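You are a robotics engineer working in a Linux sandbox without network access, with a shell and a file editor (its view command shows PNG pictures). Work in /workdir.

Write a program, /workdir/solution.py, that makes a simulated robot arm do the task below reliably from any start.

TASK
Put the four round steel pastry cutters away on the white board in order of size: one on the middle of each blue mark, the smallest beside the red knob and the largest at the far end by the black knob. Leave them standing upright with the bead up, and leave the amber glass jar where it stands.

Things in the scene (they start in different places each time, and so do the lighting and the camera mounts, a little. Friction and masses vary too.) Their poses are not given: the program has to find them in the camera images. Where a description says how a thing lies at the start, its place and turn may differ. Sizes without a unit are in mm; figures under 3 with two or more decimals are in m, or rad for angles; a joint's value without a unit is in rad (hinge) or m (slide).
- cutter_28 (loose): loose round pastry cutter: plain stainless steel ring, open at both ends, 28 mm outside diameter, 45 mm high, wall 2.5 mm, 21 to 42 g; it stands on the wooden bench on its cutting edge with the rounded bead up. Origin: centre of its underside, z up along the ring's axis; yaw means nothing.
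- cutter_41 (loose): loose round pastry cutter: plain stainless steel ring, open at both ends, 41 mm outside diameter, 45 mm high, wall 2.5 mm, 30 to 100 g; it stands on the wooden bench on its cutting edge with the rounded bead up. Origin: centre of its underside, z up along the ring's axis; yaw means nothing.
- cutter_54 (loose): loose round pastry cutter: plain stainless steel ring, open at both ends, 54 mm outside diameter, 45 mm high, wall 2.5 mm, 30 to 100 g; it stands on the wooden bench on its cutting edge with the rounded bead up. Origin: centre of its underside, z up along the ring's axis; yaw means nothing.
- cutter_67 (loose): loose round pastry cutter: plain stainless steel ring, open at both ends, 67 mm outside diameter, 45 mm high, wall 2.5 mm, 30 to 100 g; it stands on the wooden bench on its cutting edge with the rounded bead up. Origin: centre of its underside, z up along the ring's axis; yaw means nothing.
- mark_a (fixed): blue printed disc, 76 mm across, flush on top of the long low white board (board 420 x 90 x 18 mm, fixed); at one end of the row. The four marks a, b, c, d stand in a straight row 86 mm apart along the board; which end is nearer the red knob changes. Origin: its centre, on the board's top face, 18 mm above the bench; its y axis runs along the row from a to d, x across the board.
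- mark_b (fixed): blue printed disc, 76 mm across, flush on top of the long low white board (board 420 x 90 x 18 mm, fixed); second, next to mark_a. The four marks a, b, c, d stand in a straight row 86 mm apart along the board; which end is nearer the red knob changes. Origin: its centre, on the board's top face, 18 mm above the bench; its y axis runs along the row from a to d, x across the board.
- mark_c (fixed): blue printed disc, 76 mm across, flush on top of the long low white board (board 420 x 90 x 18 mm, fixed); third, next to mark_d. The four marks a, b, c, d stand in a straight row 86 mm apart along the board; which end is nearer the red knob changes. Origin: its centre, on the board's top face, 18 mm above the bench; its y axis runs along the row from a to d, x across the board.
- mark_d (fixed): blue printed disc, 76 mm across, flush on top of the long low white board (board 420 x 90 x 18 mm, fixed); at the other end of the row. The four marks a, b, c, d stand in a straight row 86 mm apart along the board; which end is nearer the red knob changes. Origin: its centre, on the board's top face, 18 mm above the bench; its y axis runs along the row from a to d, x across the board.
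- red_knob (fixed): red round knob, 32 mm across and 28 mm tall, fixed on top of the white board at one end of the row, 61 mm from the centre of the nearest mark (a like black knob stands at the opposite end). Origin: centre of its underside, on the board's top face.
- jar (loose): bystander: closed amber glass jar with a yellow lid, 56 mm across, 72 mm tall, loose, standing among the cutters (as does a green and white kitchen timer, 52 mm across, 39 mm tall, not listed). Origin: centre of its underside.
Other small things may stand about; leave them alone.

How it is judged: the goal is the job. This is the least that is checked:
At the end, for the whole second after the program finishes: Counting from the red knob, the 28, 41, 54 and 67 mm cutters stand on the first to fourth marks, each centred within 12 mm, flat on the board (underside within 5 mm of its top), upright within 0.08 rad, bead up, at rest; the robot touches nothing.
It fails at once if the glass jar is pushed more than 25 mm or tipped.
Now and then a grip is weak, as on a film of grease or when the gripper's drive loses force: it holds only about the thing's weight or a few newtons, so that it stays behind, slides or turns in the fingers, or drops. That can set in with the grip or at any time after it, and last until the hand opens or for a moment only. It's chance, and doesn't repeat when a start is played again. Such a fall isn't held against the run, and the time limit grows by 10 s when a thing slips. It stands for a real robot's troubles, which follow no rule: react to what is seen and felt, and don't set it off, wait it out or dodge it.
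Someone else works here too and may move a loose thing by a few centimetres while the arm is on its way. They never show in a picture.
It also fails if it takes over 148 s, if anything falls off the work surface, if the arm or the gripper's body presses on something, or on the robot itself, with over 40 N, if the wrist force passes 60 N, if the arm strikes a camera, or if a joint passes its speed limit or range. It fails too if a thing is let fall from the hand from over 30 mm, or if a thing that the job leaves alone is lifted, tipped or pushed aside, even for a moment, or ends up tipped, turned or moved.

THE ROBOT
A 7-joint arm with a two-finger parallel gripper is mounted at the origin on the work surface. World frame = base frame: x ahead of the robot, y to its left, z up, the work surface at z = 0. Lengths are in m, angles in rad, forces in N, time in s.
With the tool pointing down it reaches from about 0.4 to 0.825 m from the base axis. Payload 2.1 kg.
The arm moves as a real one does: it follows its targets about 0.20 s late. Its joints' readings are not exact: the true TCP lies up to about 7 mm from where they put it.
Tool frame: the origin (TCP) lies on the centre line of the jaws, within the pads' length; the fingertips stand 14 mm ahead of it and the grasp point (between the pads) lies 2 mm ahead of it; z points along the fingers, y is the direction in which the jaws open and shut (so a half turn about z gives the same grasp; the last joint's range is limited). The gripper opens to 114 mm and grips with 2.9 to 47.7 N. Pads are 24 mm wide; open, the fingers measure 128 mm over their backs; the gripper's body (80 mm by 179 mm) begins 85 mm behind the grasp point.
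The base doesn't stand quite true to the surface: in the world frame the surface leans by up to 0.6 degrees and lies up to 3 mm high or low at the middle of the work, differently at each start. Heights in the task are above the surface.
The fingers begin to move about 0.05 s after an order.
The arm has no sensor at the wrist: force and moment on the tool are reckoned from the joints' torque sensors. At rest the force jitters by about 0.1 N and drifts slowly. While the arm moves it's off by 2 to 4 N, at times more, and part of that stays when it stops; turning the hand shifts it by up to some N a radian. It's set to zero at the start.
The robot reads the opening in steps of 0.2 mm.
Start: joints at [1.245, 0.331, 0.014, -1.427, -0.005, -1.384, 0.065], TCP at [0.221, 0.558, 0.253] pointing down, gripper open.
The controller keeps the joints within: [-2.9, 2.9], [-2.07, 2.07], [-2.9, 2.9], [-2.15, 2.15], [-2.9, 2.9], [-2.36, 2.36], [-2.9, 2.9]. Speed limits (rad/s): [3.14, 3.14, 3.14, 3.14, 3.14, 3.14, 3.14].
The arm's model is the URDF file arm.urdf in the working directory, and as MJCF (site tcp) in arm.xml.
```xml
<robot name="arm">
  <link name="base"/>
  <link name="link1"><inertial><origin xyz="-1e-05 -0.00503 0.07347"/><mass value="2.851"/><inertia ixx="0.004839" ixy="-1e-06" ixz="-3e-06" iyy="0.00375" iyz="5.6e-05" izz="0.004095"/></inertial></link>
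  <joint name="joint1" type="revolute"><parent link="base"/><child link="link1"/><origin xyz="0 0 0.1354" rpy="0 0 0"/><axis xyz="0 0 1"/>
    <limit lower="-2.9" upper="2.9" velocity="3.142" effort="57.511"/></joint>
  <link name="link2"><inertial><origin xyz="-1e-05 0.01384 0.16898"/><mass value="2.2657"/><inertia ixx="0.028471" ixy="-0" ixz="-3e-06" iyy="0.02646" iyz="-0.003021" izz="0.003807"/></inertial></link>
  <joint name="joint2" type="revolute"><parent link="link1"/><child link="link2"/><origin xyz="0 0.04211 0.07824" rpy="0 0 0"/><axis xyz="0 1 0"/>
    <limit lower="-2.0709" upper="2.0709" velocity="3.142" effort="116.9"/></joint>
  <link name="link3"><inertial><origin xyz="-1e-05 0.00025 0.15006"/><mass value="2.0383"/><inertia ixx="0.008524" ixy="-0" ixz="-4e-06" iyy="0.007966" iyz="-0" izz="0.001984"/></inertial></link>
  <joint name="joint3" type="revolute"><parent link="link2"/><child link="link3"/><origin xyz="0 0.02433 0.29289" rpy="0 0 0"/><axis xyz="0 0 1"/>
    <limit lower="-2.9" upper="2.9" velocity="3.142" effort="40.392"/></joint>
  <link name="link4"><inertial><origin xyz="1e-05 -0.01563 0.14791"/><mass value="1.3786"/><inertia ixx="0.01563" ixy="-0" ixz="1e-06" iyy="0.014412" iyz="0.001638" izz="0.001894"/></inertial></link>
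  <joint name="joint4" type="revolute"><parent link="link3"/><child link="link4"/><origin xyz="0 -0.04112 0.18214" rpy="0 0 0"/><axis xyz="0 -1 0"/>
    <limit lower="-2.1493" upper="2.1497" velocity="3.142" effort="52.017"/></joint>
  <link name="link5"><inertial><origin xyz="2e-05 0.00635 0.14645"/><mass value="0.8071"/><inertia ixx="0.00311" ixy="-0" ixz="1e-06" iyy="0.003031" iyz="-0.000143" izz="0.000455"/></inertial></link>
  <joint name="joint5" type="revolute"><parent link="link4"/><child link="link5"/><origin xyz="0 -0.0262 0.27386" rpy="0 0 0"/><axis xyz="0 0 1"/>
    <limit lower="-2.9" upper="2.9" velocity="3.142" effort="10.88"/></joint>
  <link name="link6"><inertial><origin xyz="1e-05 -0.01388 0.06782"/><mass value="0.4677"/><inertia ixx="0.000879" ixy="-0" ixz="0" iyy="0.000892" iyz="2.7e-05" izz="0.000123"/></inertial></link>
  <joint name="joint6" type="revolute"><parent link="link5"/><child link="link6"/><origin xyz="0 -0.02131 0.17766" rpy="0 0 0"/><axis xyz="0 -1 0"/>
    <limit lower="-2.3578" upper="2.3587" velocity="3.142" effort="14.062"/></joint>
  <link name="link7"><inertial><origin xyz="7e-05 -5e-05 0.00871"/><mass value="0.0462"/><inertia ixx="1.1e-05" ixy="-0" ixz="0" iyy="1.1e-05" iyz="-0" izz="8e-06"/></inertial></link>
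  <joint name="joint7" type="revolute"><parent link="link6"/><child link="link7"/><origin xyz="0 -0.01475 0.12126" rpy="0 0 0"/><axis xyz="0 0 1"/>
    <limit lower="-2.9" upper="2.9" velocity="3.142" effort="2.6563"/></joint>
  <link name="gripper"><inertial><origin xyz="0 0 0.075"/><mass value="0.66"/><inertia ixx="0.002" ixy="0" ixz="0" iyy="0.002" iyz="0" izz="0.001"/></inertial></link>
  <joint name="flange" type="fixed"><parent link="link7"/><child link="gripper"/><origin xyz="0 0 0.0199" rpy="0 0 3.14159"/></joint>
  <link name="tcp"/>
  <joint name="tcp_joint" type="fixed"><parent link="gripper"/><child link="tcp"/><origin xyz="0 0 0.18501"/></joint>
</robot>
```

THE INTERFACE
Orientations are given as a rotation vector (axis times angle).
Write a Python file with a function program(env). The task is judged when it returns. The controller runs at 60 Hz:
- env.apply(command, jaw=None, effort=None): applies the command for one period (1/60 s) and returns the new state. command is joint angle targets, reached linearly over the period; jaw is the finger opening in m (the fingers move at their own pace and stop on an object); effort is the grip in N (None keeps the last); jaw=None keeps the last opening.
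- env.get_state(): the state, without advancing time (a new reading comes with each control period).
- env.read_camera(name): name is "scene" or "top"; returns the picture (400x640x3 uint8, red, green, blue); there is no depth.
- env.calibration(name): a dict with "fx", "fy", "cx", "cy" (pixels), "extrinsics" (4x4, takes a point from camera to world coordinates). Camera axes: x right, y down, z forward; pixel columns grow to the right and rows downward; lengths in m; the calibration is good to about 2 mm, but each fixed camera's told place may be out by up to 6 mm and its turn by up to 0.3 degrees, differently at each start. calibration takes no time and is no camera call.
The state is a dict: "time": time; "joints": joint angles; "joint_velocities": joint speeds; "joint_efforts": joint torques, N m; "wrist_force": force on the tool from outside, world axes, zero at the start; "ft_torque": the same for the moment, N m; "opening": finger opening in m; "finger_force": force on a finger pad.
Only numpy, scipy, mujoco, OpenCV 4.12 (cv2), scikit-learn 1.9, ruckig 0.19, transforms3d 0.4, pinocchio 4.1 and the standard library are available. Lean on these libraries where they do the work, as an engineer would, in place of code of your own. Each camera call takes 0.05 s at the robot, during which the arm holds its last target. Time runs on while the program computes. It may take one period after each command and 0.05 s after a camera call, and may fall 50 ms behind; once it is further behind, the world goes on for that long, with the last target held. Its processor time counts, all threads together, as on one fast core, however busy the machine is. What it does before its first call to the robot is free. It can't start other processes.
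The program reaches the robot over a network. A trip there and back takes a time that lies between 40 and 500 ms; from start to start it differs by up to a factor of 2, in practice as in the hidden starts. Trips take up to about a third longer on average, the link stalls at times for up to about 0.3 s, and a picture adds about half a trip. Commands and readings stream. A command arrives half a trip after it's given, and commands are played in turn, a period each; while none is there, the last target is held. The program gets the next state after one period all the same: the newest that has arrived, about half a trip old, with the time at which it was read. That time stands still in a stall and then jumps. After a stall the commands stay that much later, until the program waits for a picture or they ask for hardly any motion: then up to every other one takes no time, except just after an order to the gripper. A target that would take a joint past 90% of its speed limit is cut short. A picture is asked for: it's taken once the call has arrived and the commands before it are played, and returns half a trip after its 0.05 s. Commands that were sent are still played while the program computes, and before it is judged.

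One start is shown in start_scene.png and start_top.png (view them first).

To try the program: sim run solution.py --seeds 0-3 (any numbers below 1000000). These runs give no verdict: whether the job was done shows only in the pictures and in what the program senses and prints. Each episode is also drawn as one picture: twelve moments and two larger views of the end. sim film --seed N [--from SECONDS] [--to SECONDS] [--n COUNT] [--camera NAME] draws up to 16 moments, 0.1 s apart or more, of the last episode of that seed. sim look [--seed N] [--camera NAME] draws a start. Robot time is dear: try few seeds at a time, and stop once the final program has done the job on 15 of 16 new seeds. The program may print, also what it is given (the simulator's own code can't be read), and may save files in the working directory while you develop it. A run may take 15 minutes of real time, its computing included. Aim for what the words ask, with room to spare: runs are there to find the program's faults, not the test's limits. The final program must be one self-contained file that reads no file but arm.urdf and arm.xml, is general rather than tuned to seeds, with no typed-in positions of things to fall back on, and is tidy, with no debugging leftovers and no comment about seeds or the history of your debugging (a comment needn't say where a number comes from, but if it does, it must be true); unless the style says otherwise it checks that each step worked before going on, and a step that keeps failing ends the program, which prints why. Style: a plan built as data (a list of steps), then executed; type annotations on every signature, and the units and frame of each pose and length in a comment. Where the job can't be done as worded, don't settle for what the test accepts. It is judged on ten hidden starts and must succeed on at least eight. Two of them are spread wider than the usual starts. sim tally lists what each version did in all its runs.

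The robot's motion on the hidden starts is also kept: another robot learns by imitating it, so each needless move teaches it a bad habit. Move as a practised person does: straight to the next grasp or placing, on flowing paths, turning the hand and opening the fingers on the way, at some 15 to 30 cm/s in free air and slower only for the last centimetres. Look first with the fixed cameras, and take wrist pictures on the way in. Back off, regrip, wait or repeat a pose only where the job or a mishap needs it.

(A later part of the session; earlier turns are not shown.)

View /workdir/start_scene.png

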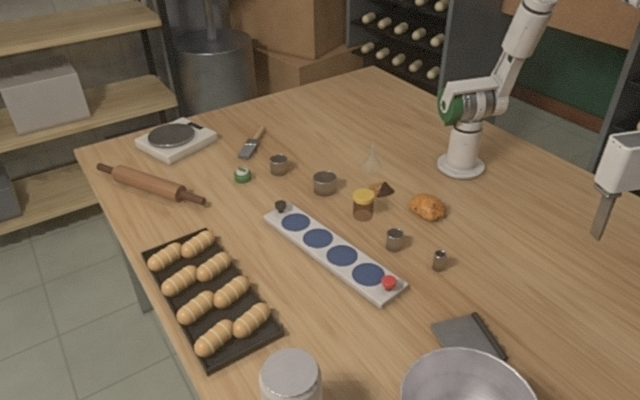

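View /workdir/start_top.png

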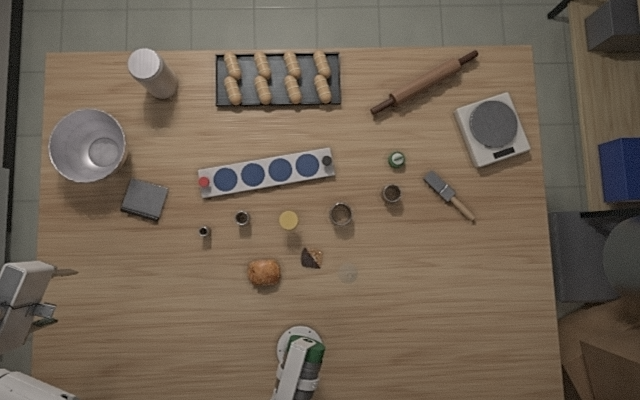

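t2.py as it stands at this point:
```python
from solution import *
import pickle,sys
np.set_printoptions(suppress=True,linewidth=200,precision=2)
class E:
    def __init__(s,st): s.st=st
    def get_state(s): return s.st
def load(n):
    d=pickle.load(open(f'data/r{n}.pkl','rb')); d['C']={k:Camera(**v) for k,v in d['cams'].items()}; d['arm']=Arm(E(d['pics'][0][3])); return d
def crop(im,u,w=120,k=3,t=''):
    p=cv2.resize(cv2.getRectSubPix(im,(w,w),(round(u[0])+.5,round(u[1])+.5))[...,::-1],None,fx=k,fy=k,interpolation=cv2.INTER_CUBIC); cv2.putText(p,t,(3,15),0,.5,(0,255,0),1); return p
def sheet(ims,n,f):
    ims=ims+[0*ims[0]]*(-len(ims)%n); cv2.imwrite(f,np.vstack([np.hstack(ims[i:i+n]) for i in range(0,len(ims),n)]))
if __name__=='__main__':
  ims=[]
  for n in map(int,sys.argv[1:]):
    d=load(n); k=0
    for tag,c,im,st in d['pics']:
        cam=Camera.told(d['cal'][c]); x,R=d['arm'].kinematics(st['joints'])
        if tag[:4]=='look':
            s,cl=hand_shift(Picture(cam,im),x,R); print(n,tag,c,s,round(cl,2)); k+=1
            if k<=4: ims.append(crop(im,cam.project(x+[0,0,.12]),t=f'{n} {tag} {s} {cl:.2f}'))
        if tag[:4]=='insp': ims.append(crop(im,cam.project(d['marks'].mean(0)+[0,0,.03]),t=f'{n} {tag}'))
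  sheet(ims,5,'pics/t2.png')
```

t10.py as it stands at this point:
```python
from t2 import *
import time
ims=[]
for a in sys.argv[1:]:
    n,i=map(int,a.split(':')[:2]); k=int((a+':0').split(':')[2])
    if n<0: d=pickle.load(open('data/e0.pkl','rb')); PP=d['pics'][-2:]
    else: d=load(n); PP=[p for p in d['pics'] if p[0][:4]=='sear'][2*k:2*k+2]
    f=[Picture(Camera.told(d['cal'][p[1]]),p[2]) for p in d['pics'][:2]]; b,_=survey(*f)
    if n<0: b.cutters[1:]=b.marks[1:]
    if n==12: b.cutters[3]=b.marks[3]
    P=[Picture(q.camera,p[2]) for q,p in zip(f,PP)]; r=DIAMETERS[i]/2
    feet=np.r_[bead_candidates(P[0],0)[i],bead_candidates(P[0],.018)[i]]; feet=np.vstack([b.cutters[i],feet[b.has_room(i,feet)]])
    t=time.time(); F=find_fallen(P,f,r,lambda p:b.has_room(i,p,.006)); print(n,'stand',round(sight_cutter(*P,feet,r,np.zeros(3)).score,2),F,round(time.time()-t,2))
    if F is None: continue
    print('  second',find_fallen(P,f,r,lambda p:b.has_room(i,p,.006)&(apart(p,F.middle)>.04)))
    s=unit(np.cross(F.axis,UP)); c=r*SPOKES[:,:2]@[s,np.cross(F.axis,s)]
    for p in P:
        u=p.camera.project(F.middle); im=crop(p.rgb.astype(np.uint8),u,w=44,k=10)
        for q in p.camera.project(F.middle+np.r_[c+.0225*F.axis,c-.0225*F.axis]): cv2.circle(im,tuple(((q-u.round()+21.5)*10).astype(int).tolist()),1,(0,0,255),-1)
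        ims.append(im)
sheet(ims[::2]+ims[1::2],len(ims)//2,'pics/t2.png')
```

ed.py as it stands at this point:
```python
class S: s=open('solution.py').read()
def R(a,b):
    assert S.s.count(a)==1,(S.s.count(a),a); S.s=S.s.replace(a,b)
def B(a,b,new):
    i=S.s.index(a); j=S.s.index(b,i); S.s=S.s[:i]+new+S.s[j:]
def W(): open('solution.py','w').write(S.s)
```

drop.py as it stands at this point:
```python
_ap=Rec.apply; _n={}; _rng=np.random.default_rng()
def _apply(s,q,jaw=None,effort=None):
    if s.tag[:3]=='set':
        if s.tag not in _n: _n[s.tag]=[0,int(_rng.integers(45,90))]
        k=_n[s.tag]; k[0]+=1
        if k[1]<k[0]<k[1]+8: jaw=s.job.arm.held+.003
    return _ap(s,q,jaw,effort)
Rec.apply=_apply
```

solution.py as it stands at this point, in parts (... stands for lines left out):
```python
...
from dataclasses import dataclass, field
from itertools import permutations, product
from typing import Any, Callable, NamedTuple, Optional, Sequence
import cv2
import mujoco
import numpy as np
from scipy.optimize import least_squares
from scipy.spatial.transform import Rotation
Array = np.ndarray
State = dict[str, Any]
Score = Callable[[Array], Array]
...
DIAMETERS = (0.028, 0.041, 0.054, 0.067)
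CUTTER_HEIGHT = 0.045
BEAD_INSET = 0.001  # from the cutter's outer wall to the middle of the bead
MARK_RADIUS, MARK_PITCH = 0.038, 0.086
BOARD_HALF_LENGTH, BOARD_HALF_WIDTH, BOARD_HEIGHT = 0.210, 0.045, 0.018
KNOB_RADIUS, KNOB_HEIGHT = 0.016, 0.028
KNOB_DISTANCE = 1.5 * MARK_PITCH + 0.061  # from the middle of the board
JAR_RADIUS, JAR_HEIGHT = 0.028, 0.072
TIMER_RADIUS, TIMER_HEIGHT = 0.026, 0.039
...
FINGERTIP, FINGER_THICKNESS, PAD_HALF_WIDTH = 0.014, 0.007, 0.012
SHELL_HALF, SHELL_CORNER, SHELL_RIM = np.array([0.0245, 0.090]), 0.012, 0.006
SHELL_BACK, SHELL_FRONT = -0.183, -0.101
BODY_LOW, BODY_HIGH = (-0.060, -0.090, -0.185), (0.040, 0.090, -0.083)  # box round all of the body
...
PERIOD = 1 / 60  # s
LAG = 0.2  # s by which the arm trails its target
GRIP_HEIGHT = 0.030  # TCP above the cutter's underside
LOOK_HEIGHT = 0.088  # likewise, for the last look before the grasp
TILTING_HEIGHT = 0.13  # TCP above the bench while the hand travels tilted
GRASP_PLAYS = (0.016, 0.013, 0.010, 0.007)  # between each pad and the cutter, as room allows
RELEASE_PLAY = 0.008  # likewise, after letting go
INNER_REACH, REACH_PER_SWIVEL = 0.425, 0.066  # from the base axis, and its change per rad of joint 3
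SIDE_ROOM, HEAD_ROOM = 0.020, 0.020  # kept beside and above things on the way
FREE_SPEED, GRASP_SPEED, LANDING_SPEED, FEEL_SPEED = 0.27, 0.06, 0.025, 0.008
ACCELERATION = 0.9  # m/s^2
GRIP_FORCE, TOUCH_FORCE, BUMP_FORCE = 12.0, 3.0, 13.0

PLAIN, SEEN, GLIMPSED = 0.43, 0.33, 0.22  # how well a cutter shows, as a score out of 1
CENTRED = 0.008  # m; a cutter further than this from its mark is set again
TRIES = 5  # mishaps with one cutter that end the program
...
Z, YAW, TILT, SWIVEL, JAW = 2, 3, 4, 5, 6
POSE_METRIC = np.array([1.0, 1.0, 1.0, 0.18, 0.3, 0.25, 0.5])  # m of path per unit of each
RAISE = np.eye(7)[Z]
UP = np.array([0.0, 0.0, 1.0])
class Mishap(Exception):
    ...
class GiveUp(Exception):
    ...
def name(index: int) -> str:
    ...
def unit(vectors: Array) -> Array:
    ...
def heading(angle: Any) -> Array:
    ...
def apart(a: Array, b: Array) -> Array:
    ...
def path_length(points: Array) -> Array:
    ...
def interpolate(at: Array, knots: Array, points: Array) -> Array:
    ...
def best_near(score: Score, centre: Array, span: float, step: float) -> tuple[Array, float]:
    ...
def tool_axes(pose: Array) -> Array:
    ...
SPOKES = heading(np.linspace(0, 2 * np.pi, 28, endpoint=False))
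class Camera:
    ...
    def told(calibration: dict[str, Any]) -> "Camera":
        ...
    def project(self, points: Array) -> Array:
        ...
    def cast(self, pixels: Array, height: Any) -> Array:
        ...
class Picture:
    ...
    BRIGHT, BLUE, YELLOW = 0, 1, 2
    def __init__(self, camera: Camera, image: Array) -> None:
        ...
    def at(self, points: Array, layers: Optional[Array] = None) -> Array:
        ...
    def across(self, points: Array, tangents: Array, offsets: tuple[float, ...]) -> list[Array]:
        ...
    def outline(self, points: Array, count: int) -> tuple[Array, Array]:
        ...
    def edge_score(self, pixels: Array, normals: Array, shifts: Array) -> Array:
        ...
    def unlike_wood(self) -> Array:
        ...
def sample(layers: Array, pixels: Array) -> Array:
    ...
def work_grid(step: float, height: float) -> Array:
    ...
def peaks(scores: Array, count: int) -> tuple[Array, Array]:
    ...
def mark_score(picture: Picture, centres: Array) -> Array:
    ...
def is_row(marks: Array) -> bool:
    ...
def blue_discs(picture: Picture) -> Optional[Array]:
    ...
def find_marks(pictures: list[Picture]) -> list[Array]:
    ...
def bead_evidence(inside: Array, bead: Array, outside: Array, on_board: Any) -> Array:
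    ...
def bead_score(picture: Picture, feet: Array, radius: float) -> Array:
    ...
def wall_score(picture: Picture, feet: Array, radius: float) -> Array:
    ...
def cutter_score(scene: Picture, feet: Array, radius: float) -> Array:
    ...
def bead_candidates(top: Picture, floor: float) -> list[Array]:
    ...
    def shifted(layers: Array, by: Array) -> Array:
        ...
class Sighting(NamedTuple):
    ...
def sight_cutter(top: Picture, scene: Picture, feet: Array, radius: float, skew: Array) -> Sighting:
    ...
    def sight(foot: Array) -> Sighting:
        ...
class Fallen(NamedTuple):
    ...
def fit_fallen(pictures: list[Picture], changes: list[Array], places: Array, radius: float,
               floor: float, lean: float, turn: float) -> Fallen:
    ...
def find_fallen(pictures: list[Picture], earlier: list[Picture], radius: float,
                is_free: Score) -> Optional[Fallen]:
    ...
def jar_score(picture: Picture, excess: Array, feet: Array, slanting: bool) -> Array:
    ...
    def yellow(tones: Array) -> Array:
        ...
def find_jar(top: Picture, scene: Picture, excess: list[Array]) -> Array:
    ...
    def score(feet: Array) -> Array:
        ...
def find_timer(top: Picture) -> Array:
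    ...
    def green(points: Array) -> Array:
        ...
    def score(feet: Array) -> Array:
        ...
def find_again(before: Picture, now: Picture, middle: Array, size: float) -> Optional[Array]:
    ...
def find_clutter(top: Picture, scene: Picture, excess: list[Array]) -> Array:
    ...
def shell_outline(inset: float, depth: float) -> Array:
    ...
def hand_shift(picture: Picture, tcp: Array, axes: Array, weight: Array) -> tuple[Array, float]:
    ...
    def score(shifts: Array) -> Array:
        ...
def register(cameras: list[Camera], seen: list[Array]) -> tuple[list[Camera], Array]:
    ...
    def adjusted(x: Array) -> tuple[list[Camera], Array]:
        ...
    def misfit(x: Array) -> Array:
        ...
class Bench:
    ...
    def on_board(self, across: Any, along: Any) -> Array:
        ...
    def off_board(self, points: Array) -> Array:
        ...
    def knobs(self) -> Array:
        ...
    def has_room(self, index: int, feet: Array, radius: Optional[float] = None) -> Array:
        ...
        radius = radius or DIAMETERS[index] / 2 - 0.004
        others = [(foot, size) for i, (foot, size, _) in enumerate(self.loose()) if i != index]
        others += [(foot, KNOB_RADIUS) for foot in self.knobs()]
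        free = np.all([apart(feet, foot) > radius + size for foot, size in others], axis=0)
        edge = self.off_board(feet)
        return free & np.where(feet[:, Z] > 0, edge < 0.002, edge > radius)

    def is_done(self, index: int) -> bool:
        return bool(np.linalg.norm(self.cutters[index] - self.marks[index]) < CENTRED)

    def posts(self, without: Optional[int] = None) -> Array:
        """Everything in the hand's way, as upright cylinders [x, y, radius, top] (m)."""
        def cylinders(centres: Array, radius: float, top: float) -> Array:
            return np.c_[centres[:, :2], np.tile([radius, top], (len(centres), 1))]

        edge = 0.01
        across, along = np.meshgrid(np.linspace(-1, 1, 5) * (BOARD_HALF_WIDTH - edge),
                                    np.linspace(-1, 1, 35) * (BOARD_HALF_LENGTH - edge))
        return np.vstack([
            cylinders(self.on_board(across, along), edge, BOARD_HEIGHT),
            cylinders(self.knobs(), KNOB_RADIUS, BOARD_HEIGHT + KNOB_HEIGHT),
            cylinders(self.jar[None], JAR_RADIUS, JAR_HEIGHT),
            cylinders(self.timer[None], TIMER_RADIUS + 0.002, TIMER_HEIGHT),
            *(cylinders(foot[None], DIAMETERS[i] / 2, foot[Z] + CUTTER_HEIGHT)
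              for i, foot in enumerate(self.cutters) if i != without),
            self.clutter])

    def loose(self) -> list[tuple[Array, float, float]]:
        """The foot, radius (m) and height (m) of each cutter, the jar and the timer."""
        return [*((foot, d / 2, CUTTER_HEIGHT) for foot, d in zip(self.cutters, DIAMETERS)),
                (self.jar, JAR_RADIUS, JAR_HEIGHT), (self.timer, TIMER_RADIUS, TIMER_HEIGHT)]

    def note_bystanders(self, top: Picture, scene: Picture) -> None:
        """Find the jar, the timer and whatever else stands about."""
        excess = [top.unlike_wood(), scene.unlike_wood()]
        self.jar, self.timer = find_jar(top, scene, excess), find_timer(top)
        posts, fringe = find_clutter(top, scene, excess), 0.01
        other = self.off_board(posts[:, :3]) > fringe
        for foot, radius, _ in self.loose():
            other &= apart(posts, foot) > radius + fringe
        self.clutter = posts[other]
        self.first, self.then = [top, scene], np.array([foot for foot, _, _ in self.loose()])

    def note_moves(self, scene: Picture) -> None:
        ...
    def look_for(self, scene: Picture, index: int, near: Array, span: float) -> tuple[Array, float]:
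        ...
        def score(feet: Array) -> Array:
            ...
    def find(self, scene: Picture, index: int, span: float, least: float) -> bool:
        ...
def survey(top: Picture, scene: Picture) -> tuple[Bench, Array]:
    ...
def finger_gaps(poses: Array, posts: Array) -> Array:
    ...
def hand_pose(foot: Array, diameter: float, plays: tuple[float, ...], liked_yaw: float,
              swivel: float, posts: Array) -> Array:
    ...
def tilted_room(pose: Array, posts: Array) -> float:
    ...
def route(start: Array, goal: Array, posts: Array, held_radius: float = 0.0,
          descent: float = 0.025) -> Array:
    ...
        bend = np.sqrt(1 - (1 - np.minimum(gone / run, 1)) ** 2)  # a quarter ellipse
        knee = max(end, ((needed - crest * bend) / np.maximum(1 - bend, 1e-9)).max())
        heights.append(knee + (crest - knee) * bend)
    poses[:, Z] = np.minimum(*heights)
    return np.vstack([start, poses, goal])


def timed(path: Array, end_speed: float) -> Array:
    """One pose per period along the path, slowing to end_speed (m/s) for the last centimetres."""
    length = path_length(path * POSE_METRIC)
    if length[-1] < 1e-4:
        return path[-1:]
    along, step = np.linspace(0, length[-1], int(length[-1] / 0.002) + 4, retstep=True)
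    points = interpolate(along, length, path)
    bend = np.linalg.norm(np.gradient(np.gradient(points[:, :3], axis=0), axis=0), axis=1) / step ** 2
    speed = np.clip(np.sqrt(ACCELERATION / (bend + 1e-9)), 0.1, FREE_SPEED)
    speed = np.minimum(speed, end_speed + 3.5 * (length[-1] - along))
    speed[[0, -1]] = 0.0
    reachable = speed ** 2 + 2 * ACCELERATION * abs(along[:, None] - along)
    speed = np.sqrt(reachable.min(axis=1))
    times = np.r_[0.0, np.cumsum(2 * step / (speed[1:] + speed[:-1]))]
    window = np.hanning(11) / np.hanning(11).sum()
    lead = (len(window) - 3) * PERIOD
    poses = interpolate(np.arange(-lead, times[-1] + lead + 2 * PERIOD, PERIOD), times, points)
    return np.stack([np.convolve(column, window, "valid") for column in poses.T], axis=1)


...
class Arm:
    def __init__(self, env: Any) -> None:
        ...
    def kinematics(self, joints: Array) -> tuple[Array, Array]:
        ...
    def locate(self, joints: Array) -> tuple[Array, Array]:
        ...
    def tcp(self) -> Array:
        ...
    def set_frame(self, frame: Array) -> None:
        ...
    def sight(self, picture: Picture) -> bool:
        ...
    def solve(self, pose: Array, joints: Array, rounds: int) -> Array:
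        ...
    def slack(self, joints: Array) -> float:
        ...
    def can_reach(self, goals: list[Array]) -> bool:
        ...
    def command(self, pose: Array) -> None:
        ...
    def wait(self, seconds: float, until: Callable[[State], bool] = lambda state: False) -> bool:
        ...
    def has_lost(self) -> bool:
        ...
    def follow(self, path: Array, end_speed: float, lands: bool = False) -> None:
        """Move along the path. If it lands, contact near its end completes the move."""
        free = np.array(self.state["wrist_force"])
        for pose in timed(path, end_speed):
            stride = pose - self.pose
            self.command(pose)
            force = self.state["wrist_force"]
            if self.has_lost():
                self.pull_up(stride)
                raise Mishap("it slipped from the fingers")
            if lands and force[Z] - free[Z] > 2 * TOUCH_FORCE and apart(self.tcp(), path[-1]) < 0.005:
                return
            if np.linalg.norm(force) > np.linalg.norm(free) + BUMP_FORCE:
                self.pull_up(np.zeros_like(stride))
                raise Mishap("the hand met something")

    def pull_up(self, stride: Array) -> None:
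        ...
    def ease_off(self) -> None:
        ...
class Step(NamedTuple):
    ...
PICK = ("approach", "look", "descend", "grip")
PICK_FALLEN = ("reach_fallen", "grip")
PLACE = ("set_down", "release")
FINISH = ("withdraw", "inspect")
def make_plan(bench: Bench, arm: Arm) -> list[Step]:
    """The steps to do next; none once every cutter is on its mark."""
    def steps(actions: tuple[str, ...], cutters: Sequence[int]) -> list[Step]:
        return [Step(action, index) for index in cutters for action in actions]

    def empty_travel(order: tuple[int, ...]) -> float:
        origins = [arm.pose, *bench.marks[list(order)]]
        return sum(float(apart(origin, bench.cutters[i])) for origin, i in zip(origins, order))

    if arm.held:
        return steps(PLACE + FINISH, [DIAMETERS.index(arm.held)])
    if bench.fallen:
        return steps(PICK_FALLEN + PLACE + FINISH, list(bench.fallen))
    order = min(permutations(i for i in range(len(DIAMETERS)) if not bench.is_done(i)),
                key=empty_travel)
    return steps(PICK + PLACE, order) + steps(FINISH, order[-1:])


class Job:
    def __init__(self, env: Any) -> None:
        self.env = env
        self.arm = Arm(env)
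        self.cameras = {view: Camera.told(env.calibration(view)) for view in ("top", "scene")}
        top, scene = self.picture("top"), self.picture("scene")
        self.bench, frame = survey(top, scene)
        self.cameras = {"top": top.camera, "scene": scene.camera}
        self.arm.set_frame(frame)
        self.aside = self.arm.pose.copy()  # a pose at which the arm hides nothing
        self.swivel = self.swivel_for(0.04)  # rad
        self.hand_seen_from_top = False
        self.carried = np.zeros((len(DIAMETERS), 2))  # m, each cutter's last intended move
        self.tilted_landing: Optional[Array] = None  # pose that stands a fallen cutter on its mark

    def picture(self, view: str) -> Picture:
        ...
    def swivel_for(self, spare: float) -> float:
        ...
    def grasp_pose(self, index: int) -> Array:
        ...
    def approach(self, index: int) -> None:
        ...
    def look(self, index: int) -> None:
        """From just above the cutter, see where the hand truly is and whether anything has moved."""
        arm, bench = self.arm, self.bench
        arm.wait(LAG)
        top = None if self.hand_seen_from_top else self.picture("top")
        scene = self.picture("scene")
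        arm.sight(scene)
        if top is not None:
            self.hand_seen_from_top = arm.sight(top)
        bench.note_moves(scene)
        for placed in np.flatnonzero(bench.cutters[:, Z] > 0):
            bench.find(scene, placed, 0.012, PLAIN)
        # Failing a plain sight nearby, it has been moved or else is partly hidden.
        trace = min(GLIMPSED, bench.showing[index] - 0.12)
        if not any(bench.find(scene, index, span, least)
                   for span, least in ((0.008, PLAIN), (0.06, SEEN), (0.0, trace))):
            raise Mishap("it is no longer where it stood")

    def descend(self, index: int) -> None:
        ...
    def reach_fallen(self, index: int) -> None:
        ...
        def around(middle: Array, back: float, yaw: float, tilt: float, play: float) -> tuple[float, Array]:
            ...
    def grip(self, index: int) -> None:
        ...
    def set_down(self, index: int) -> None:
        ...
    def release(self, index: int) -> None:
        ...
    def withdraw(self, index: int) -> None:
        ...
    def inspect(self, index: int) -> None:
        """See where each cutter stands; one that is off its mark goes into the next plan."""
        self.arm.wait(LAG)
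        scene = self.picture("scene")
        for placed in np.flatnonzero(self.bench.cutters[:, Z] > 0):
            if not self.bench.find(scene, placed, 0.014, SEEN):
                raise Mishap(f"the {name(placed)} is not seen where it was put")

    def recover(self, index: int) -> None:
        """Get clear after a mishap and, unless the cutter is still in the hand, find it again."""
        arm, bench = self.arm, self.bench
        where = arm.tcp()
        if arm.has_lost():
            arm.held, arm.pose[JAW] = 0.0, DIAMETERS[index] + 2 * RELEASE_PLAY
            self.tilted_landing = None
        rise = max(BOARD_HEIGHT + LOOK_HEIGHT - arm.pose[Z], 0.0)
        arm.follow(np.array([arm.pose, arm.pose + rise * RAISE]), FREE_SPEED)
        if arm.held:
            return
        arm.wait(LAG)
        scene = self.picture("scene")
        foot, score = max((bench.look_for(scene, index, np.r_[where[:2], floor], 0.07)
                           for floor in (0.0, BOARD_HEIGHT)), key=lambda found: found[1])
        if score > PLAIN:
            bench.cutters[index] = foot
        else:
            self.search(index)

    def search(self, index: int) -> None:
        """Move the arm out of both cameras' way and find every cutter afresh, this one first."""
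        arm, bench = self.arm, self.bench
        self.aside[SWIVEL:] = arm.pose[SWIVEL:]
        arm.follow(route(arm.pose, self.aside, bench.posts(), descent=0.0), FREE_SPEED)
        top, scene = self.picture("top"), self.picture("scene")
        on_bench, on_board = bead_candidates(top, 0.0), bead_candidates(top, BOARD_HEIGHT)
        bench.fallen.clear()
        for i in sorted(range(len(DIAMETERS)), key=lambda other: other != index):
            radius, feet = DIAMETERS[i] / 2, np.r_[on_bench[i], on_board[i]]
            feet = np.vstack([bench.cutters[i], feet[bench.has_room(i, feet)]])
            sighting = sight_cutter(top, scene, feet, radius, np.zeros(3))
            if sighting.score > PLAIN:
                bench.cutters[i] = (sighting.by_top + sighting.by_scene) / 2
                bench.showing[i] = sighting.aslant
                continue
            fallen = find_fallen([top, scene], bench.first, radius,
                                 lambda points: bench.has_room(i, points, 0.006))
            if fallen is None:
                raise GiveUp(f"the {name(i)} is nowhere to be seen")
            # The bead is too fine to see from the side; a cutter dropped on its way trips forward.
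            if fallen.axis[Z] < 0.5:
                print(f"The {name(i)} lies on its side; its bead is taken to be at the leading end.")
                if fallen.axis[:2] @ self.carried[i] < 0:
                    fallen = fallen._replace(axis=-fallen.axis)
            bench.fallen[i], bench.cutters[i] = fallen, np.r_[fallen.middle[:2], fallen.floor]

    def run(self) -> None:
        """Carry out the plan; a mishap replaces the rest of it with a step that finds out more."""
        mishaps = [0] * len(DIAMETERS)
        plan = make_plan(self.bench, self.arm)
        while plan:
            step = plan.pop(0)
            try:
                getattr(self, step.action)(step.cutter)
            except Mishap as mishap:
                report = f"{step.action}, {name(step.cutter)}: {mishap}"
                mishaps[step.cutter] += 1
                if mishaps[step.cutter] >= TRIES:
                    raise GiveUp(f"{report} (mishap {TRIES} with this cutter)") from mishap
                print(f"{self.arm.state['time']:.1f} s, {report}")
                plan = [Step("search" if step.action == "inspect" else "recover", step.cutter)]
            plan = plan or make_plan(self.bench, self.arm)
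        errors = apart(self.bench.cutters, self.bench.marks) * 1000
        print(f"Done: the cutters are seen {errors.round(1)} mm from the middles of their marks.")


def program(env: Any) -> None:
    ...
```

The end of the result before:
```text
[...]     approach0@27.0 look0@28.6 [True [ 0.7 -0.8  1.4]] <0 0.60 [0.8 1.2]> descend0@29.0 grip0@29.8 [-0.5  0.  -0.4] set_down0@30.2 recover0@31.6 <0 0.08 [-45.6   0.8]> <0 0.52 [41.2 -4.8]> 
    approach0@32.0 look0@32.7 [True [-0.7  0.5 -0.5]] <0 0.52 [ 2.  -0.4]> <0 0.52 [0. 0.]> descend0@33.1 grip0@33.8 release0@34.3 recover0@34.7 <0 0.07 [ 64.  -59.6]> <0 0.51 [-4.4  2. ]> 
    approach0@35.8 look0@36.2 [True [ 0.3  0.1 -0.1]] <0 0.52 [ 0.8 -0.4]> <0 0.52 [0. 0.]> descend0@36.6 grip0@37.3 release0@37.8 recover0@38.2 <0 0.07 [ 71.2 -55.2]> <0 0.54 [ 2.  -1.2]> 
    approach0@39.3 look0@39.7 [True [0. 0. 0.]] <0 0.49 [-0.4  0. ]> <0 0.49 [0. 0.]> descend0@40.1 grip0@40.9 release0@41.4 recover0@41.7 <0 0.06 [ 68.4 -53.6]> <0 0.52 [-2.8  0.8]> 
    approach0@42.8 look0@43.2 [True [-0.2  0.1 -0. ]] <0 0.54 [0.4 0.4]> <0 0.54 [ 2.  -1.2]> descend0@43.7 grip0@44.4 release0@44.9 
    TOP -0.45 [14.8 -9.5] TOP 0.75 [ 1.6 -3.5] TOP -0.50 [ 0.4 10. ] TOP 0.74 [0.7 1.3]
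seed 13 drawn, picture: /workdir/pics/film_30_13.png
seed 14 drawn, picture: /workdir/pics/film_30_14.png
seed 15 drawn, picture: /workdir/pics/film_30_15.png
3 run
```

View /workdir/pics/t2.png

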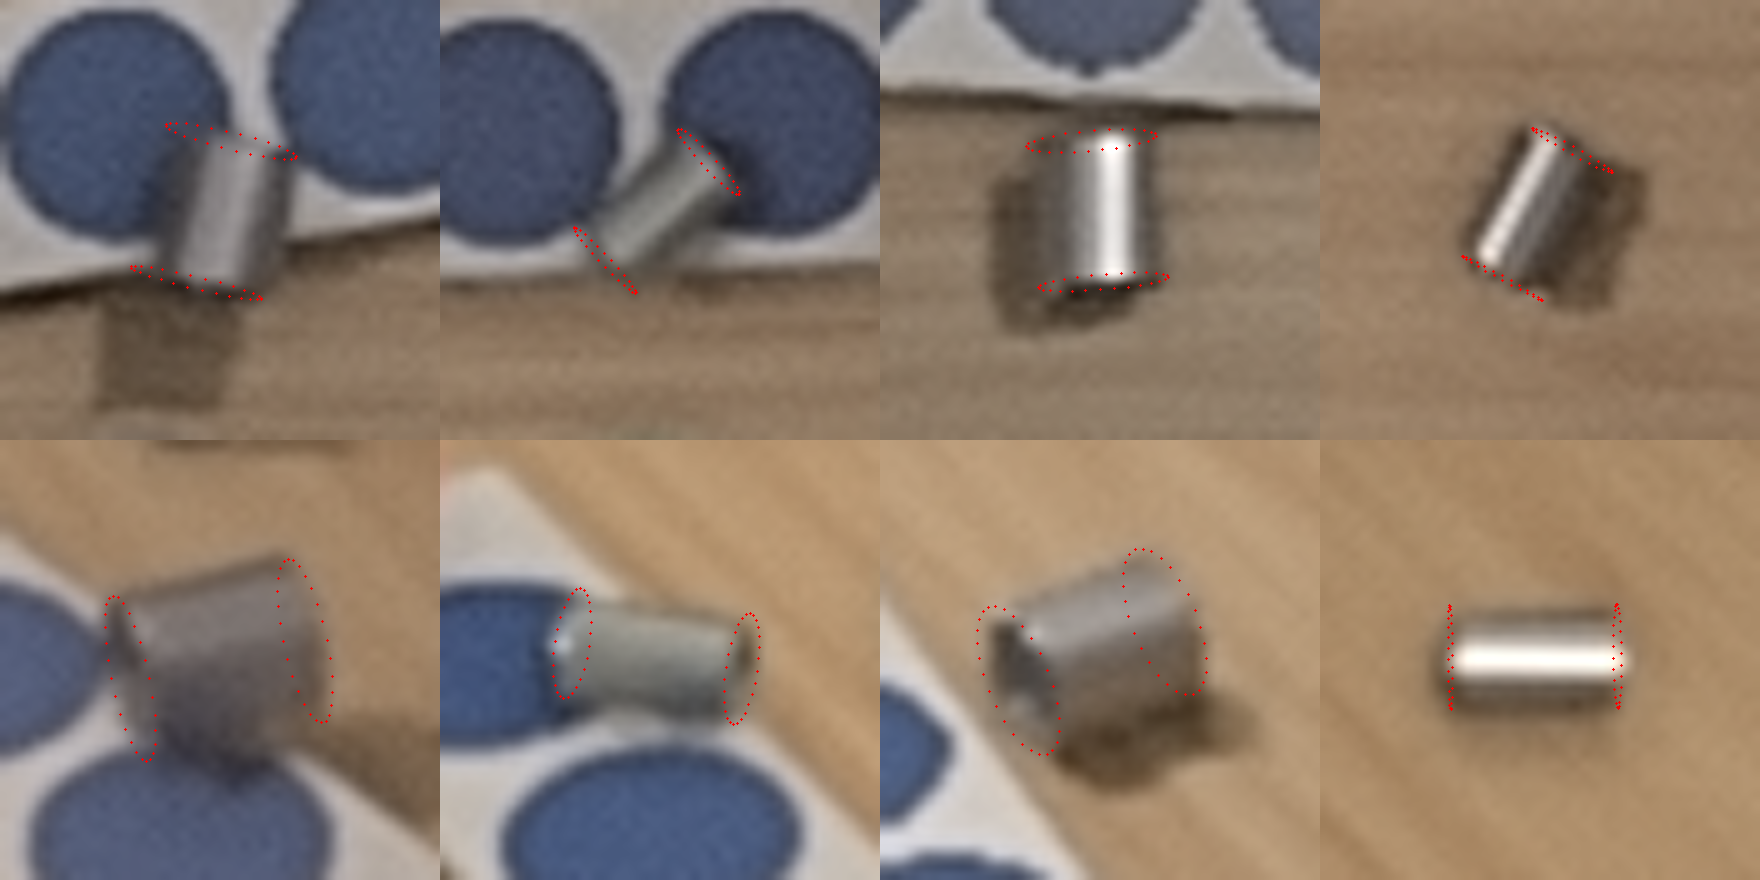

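```bash
cd /workdir; cat > t11.py <<'E'
from t2 import *
import solution as so
ims=[]
for n,tg in((15,'search2'),(15,'search0'),(14,'search1'),(16,'search3'),(16,'after')):
    d=load(n); x=[l[2] for l in d['log'] if l[0]=='set_down'+(tg[-1] if tg!='after' else '0')]
    T=[p for p in d['pics'] if p[0]==tg][:2]; x=[l[2] for l in d['log'] if l[0][:3]=='set' and l[3]['time']<T[0][3]['time']]; print(n,tg,x[-1],x[-1]-x[-25])
    for tag,c,im,st in T: ims.append(crop(im,d['C'][c].project(x[-1]*[1,1,0]),w=95,k=4,t=f'{n} {tag}'))
sheet(ims[::2]+ims[1::2],5,'pics/t3.png')
E
python3 t11.py; python3 t10.py 15:2 15:0:1 14:1 16:3
```

View /workdir/pics/t3.png

View /workdir/pics/t2.png

```text
15 search2 [0.48 0.19 0.11] [ 0.08 -0.07  0.01]
15 search0 [0.46 0.1  0.13] [ 0.06 -0.08  0.02]
14 search1 [0.52 0.08 0.11] [ 0.07 -0.08  0.01]
16 search3 [0.63 0.05 0.1 ] [ 0.08 -0.06 -0.01]
16 after [ 0.59 -0.22  0.1 ] [0.1  0.02 0.  ]
15 stand 0.23 Fallen(score=0.6592962358965946, middle=array([0.51, 0.17, 0.03]), axis=array([-0.77,  0.64,  0.  ]), floor=0.0) 0.41
  second None
15 stand 0.35 Fallen(score=0.5655616943365249, middle=array([0.41, 0.14, 0.01]), axis=array([-0.83,  0.56,  0.  ]), floor=0.0) 0.44
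  second Fallen(score=0.4858240178838929, middle=array([0.63, 0.09, 0.03]), axis=array([-0.92,  0.39,  0.  ]), floor=0.018)
14 stand 0.24 Fallen(score=0.5924717829468972, middle=array([0.45, 0.15, 0.02]), axis=array([-0.8,  0.6,  0. ]), floor=0.0) 0.3
  second None
16 stand 0.2 Fallen(score=0.6167652934003545, middle=array([0.52, 0.09, 0.03]), axis=array([0.2 , 0.98, 0.  ]), floor=0.0) 0.5
  second None
```

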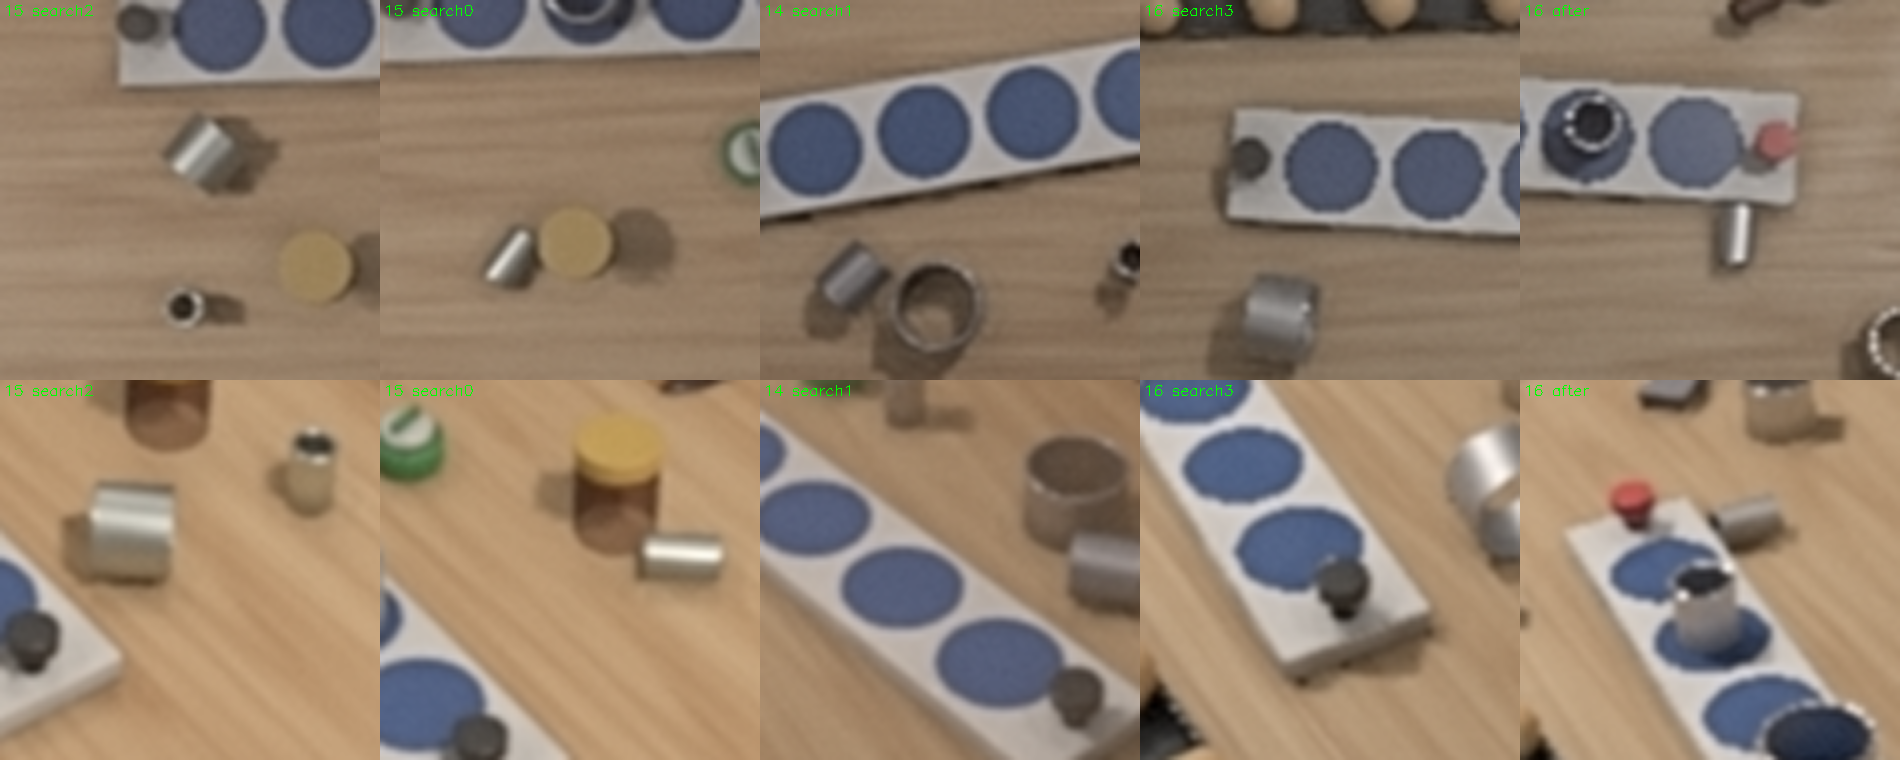

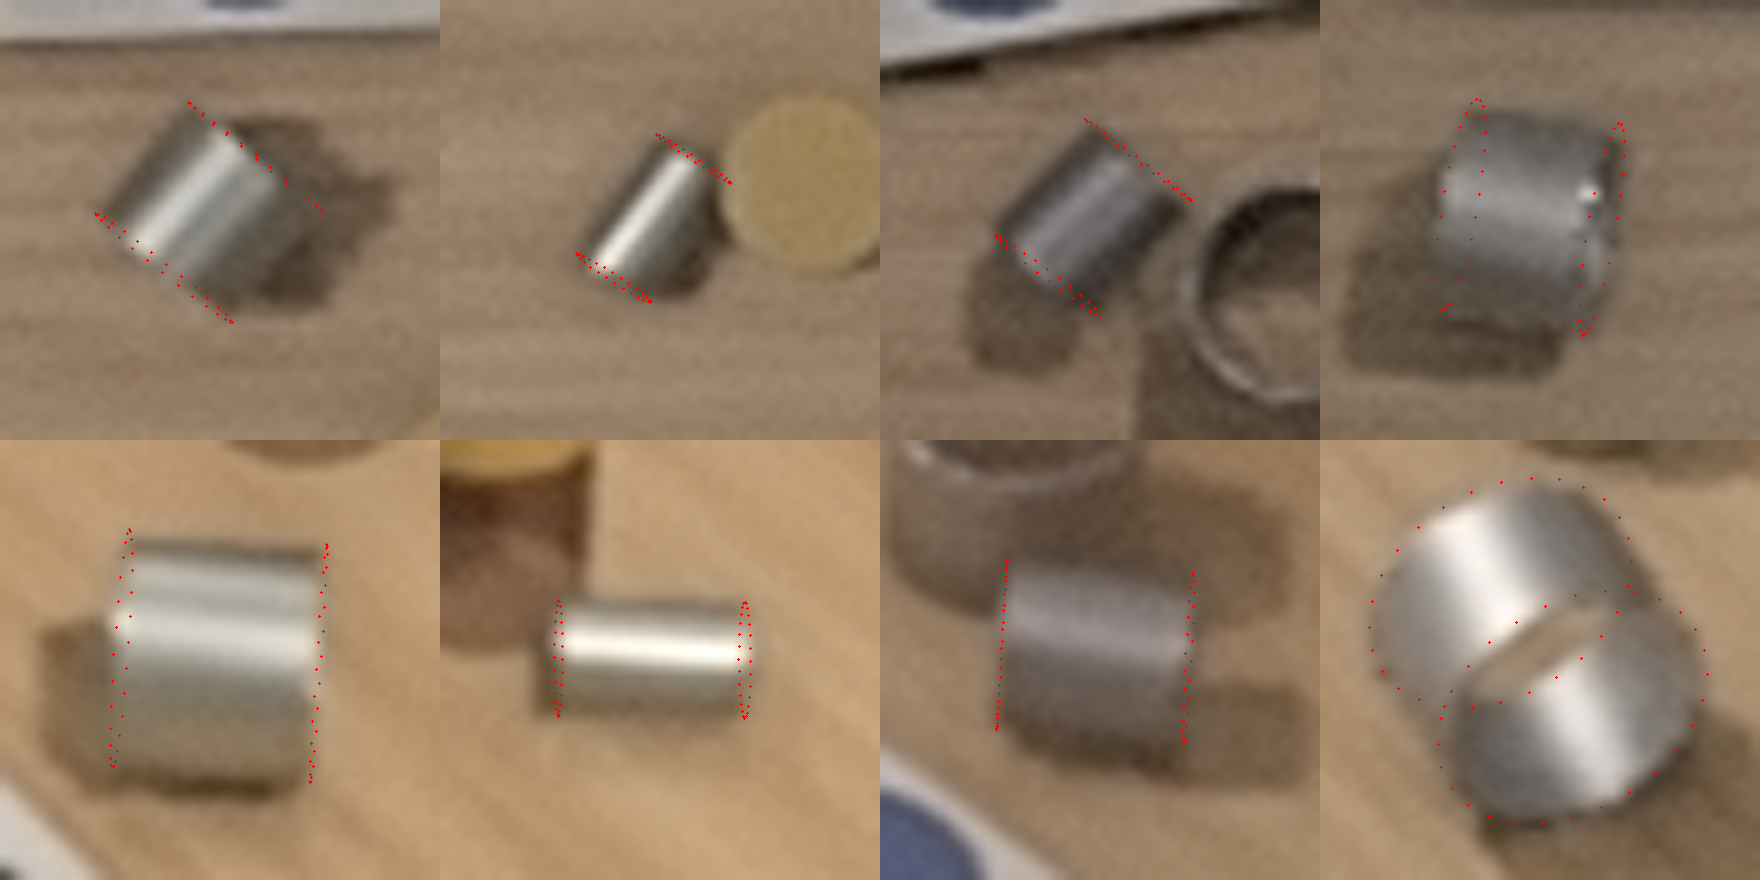

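```bash
cd /workdir; cat > p8.py <<'E'
from ed import *
B("    if bench.fallen:\n        return steps","    return steps(PICK + PLACE",'''    standing = [i for i in range(len(DIAMETERS)) if i not in bench.fallen and not bench.is_done(i)]
    if not standing:  # a fallen cutter comes last, when there is most room round it
        return steps(PICK_FALLEN + PLACE + FINISH, list(bench.fallen)[:1])
    order = min(permutations(standing), key=empty_travel)
''')
R('''        where = arm.tcp()
        if arm.has_lost():''','''        dropped = apart(arm.tcp(), bench.cutters[index]) > 0.06
        if arm.has_lost():''')
B('''        arm.wait(LAG)
        scene = self.picture("scene")
        foot, score = max(''',"    def search(",'''        if dropped or self.mishaps[index] > 1 or not bench.find(self.picture("scene"), index, 0.016, SEEN):
            self.search(index)

''')
R("        mishaps = [0] * len(DIAMETERS)\n","")
R("                mishaps[step.cutter] += 1\n                if mishaps[","                self.mishaps[step.cutter] += 1\n                if self.mishaps[")
R("        self.hand_seen_from_top = False\n","        self.hand_seen_from_top = False\n        self.mishaps = [0] * len(DIAMETERS)\n")
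R("for placed in np.flatnonzero(bench.cutters[:, Z] > 0):","for placed in bench.placed():")
R("for placed in np.flatnonzero(self.bench.cutters[:, Z] > 0):","for placed in self.bench.placed():")
R('''    def is_done(''','''    def placed(self) -> list[int]:
        """The cutters that stand on the board."""
        return [i for i, foot in enumerate(self.cutters) if foot[Z] > 0 and i not in self.fallen]

    def is_done(''')
B("            cylinders(self.jar[None]","            self.clutter])",'''            *(cylinders(foot[None], radius, foot[Z] + height)
              for i, (foot, radius, height) in enumerate(self.loose()) if i != without),
''')
B("        return [*((foot, d / 2","    def note_bystanders",'''        things = [(foot, d / 2, CUTTER_HEIGHT) for foot, d in zip(self.cutters, DIAMETERS)]
        for index in self.fallen:
            diagonal = float(np.hypot(DIAMETERS[index], CUTTER_HEIGHT))
            things[index] = (self.cutters[index], diagonal / 2, diagonal)
        return things + [(self.jar, JAR_RADIUS, JAR_HEIGHT), (self.timer, TIMER_RADIUS, TIMER_HEIGHT)]

''')
R("def timed(path: Array, end_speed: float)","def timed(path: Array, top_speed: float, end_speed: float)")
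R("0.1, FREE_SPEED)","0.1, top_speed)")
R("timed(path, end_speed)","timed(path, CARRY_SPEED if self.held else FREE_SPEED, end_speed)")
R("FREE_SPEED, GRASP_SPEED, LANDING_SPEED, FEEL_SPEED = 0.27, 0.06","FREE_SPEED, CARRY_SPEED = 0.27, 0.22\nGRASP_SPEED, LANDING_SPEED, FEEL_SPEED = 0.06")
W()
E
python3 p8.py; (sed 's/@ self.carried\[i\] < 0/@ self.carried[i] > 0/' solution.py; cat rec.py; sed "s/s.tag\[:3\]=='set'/s.tag in('set_down0','set_down1')/; s/integers(45,90)/integers(55,75)/" drop.py; cat after.py) > devflip.py; sim run devflip.py --seeds 7-9
```

```text
seed 7: ran (64.06 s, 1.32 s of it while the program computed)
  peaks (forces smoothed over 0.04 s; joint_speed as a share of its limit): {'wrist_N': 14.4, 'joint_speed': 0.49}
  printed:
    6.7 s, set_down, 28 mm cutter: it slipped from the fingers
    23.6 s, set_down, 41 mm cutter: it slipped from the fingers
    The 41 mm cutter lies on its side; its bead is taken to be at the leading end.
    Done: the cutters are seen [2.  2.7 2.  2.2] mm from the middles of their marks.
    r19 
    approach0@0.5 look0@3.0 [True [-4.7  4.5  0.7]] [True [-1.1 -0.2 -0.5]] <0 0.59 [ 0.4 -0.4]> descend0@3.8 grip0@4.5 [-0.7  0.  -0.7] set_down0@5.0 recover0@6.7 search0@6.7 
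    approach0@10.0 look0@12.9 [True [0. 0. 0.]] <0 0.40 [ 1.2 -0.8]> <0 0.40 [ 1.2 -0.8]> descend0@13.4 grip0@14.2 [-1.8  0.  -0.7] set_down0@14.7 dz-0.6 release0@17.9 
    approach1@18.1 look1@20.1 [True [ 2.3 -1.1  3.6]] <1 0.59 [-0.8  0. ]> descend1@20.6 grip1@21.3 [-0.4  0.  -0.7] set_down1@21.8 recover1@23.6 search1@23.6 
    approach3@27.5 look3@30.8 [True [-0.1 -0.1  0.2]] <3 0.50 [ 0.  -0.8]> descend3@31.3 grip3@32.0 [-0.6  0.  -0.9] set_down3@32.5 dz1.4 release3@34.7 
    approach0@34.9 look0@36.6 [True [ 0.2 -0.2  0.2]] <0 0.67 [0. 0.]> <0 0.67 [0. 0.]> descend0@37.1 grip0@37.8 [-0.4  0.  -0.9] set_down0@38.3 dz-0.1 release0@40.0 
    approach2@40.2 look2@41.6 [True [ 0.8 -0.6  0.3]] <2 0.52 [-0.4 -0.8]> descend2@42.1 grip2@42.8 [-0.5  0.  -0.9] set_down2@43.3 dz0.8 release2@46.3 withdraw2@46.7 inspect2@47.8 <0 0.64 [ 0.  -0.4]> <2 0.55 [-1.2  1.2]> <3 0.57 [0.  0.4]> reach_fallen1@48.4 grip1@51.0 [-0.5  0.8 -0.7] set_down1@51.5 dz0.1 release1@56.1 withdraw1@56.4 inspect1@58.3 <0 0.61 [ 0.8 -0.4]> <1 0.55 [-1.2  2.4]> <2 0.49 [0.8 0.8]> <3 0.56 [0. 0.]> 
    TOP 0.75 [-0.5 -0.5] TOP 0.75 [-1.1  0.4] TOP 0.75 [-0.2  0.1] TOP 0.75 [1.9 1.9]
seed 8: ran (53.02 s, 2.06 s of it while the program computed)
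  peaks (forces smoothed over 0.04 s; joint_speed as a share of its limit): {'wrist_N': 10.16, 'joint_speed': 0.5}; upsets: ['cutter_28 was moved 16 mm at 10.0 s']
  printed:
    13.7 s, set_down, 41 mm cutter: it slipped from the fingers
    The 41 mm cutter lies on its side; its bead is taken to be at the leading end.
    30.5 s, set_down, 28 mm cutter: it slipped from the fingers
    The 28 mm cutter lies on its side; its bead is taken to be at the leading end.
    The 41 mm cutter lies on its side; its bead is taken to be at the leading end.
    Stopped: the 41 mm cutter has fallen where the hand cannot stand it up
    r18 
    approach2@0.6 look2@3.1 [True [-1.9  2.   0.2]] [True [0.9 0.6 0.7]] <2 0.73 [0. 0.]> descend2@3.9 grip2@4.6 [-0.8  0.  -0.6] set_down2@5.2 dz-0.4 release2@8.0 
    approach1@8.2 look1@10.1 [True [-0.2 -0.6  1.2]] <1 0.78 [-0.8  0. ]> descend1@10.6 grip1@11.4 [-1.1  0.  -0.6] set_down1@11.9 recover1@13.7 search1@13.7 
    approach3@17.2 look3@20.6 [True [-0.2 -0.3  0.4]] <3 0.72 [0.4 0. ]> descend3@21.1 grip3@21.9 [-0.6  0.  -0.6] set_down3@22.4 dz-0.0 release3@25.1 
    approach0@25.4 look0@27.1 [True [ 0.9 -0.2  0.4]] <0 0.79 [-1.2  0. ]> descend0@27.7 grip0@28.4 [-0.4  0.  -0.6] set_down0@28.9 recover0@30.5 search0@30.6 reach_fallen0@34.3 grip0@39.6 [-1.6  0.5 -0.6] set_down0@40.1 dz0.9 release0@45.3 withdraw0@45.6 inspect0@47.7 <0 0.68 [0.8 2.8]> <2 0.63 [-0.4  0.4]> <3 0.64 [0.  0.4]> reach_fallen1@48.2 
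    TOP 0.75 [0.1 2.2] TOP -0.36 [-1.7 10.9] TOP 0.75 [2.2 0.7] TOP 0.75 [1.9 0.4]
seed 9: ran (45.94 s, 1.77 s of it while the program computed)
  peaks (forces smoothed over 0.04 s; joint_speed as a share of its limit): {'wrist_N': 10.29, 'joint_speed': 0.33}; upsets: ['cutter_28 was moved 22 mm at 2.8 s']
  printed:
    7.0 s, set_down, 28 mm cutter: it slipped from the fingers
    The 28 mm cutter lies on its side; its bead is taken to be at the leading end.
    24.6 s, set_down, 41 mm cutter: it slipped from the fingers
    The 41 mm cutter lies on its side; its bead is taken to be at the leading end.
    The 28 mm cutter lies on its side; its bead is taken to be at the leading end.
    Stopped: the 41 mm cutter has fallen where the hand cannot stand it up
    r17 
    approach0@0.6 look0@3.1 [True [-4.2  4.7  0.1]] [True [3.8 2.6 2.5]] <0 0.08 [2. 8.]> <0 0.53 [-18.4 -10. ]> descend0@4.0 grip0@4.8 [-0.8  0.  -0.1] set_down0@5.4 recover0@7.0 search0@7.0 
    approach2@10.7 look2@13.8 [True [-1.3  0.2  0.4]] <2 0.60 [-0.4  0. ]> descend2@14.3 grip2@15.1 [-1.1  0.  -0.1] set_down2@15.6 dz0.1 release2@18.5 
    approach1@18.9 look1@21.2 [True [ 0.1  0.2 -0.3]] <1 0.54 [-0.4 -0.8]> descend1@21.8 grip1@22.5 [-0.4  0.  -0.1] set_down1@23.0 recover1@24.6 search1@24.6 
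    approach3@28.7 look3@32.9 [True [ 0.6 -0.5  0.2]] <3 0.56 [-1.6 -0.4]> descend3@33.5 grip3@34.2 [-0.5  0.  -0.1] set_down3@34.7 dz-0.8 release3@38.8 withdraw3@39.1 inspect3@40.2 <2 0.64 [0.4 0. ]> <3 0.61 [-3.2  0. ]> reach_fallen1@40.8 
    TOP -0.32 [ 13.6 -13.7] TOP -0.48 [10.  1.] TOP 0.75 [-1.1  1.9] TOP 0.73 [-2.  -0.8]
seed 7 drawn, picture: /workdir/pics/film_33_7.png
seed 8 drawn, picture: /workdir/pics/film_33_8.png
seed 9 drawn, picture: /workdir/pics/film_33_9.png
3 run
```

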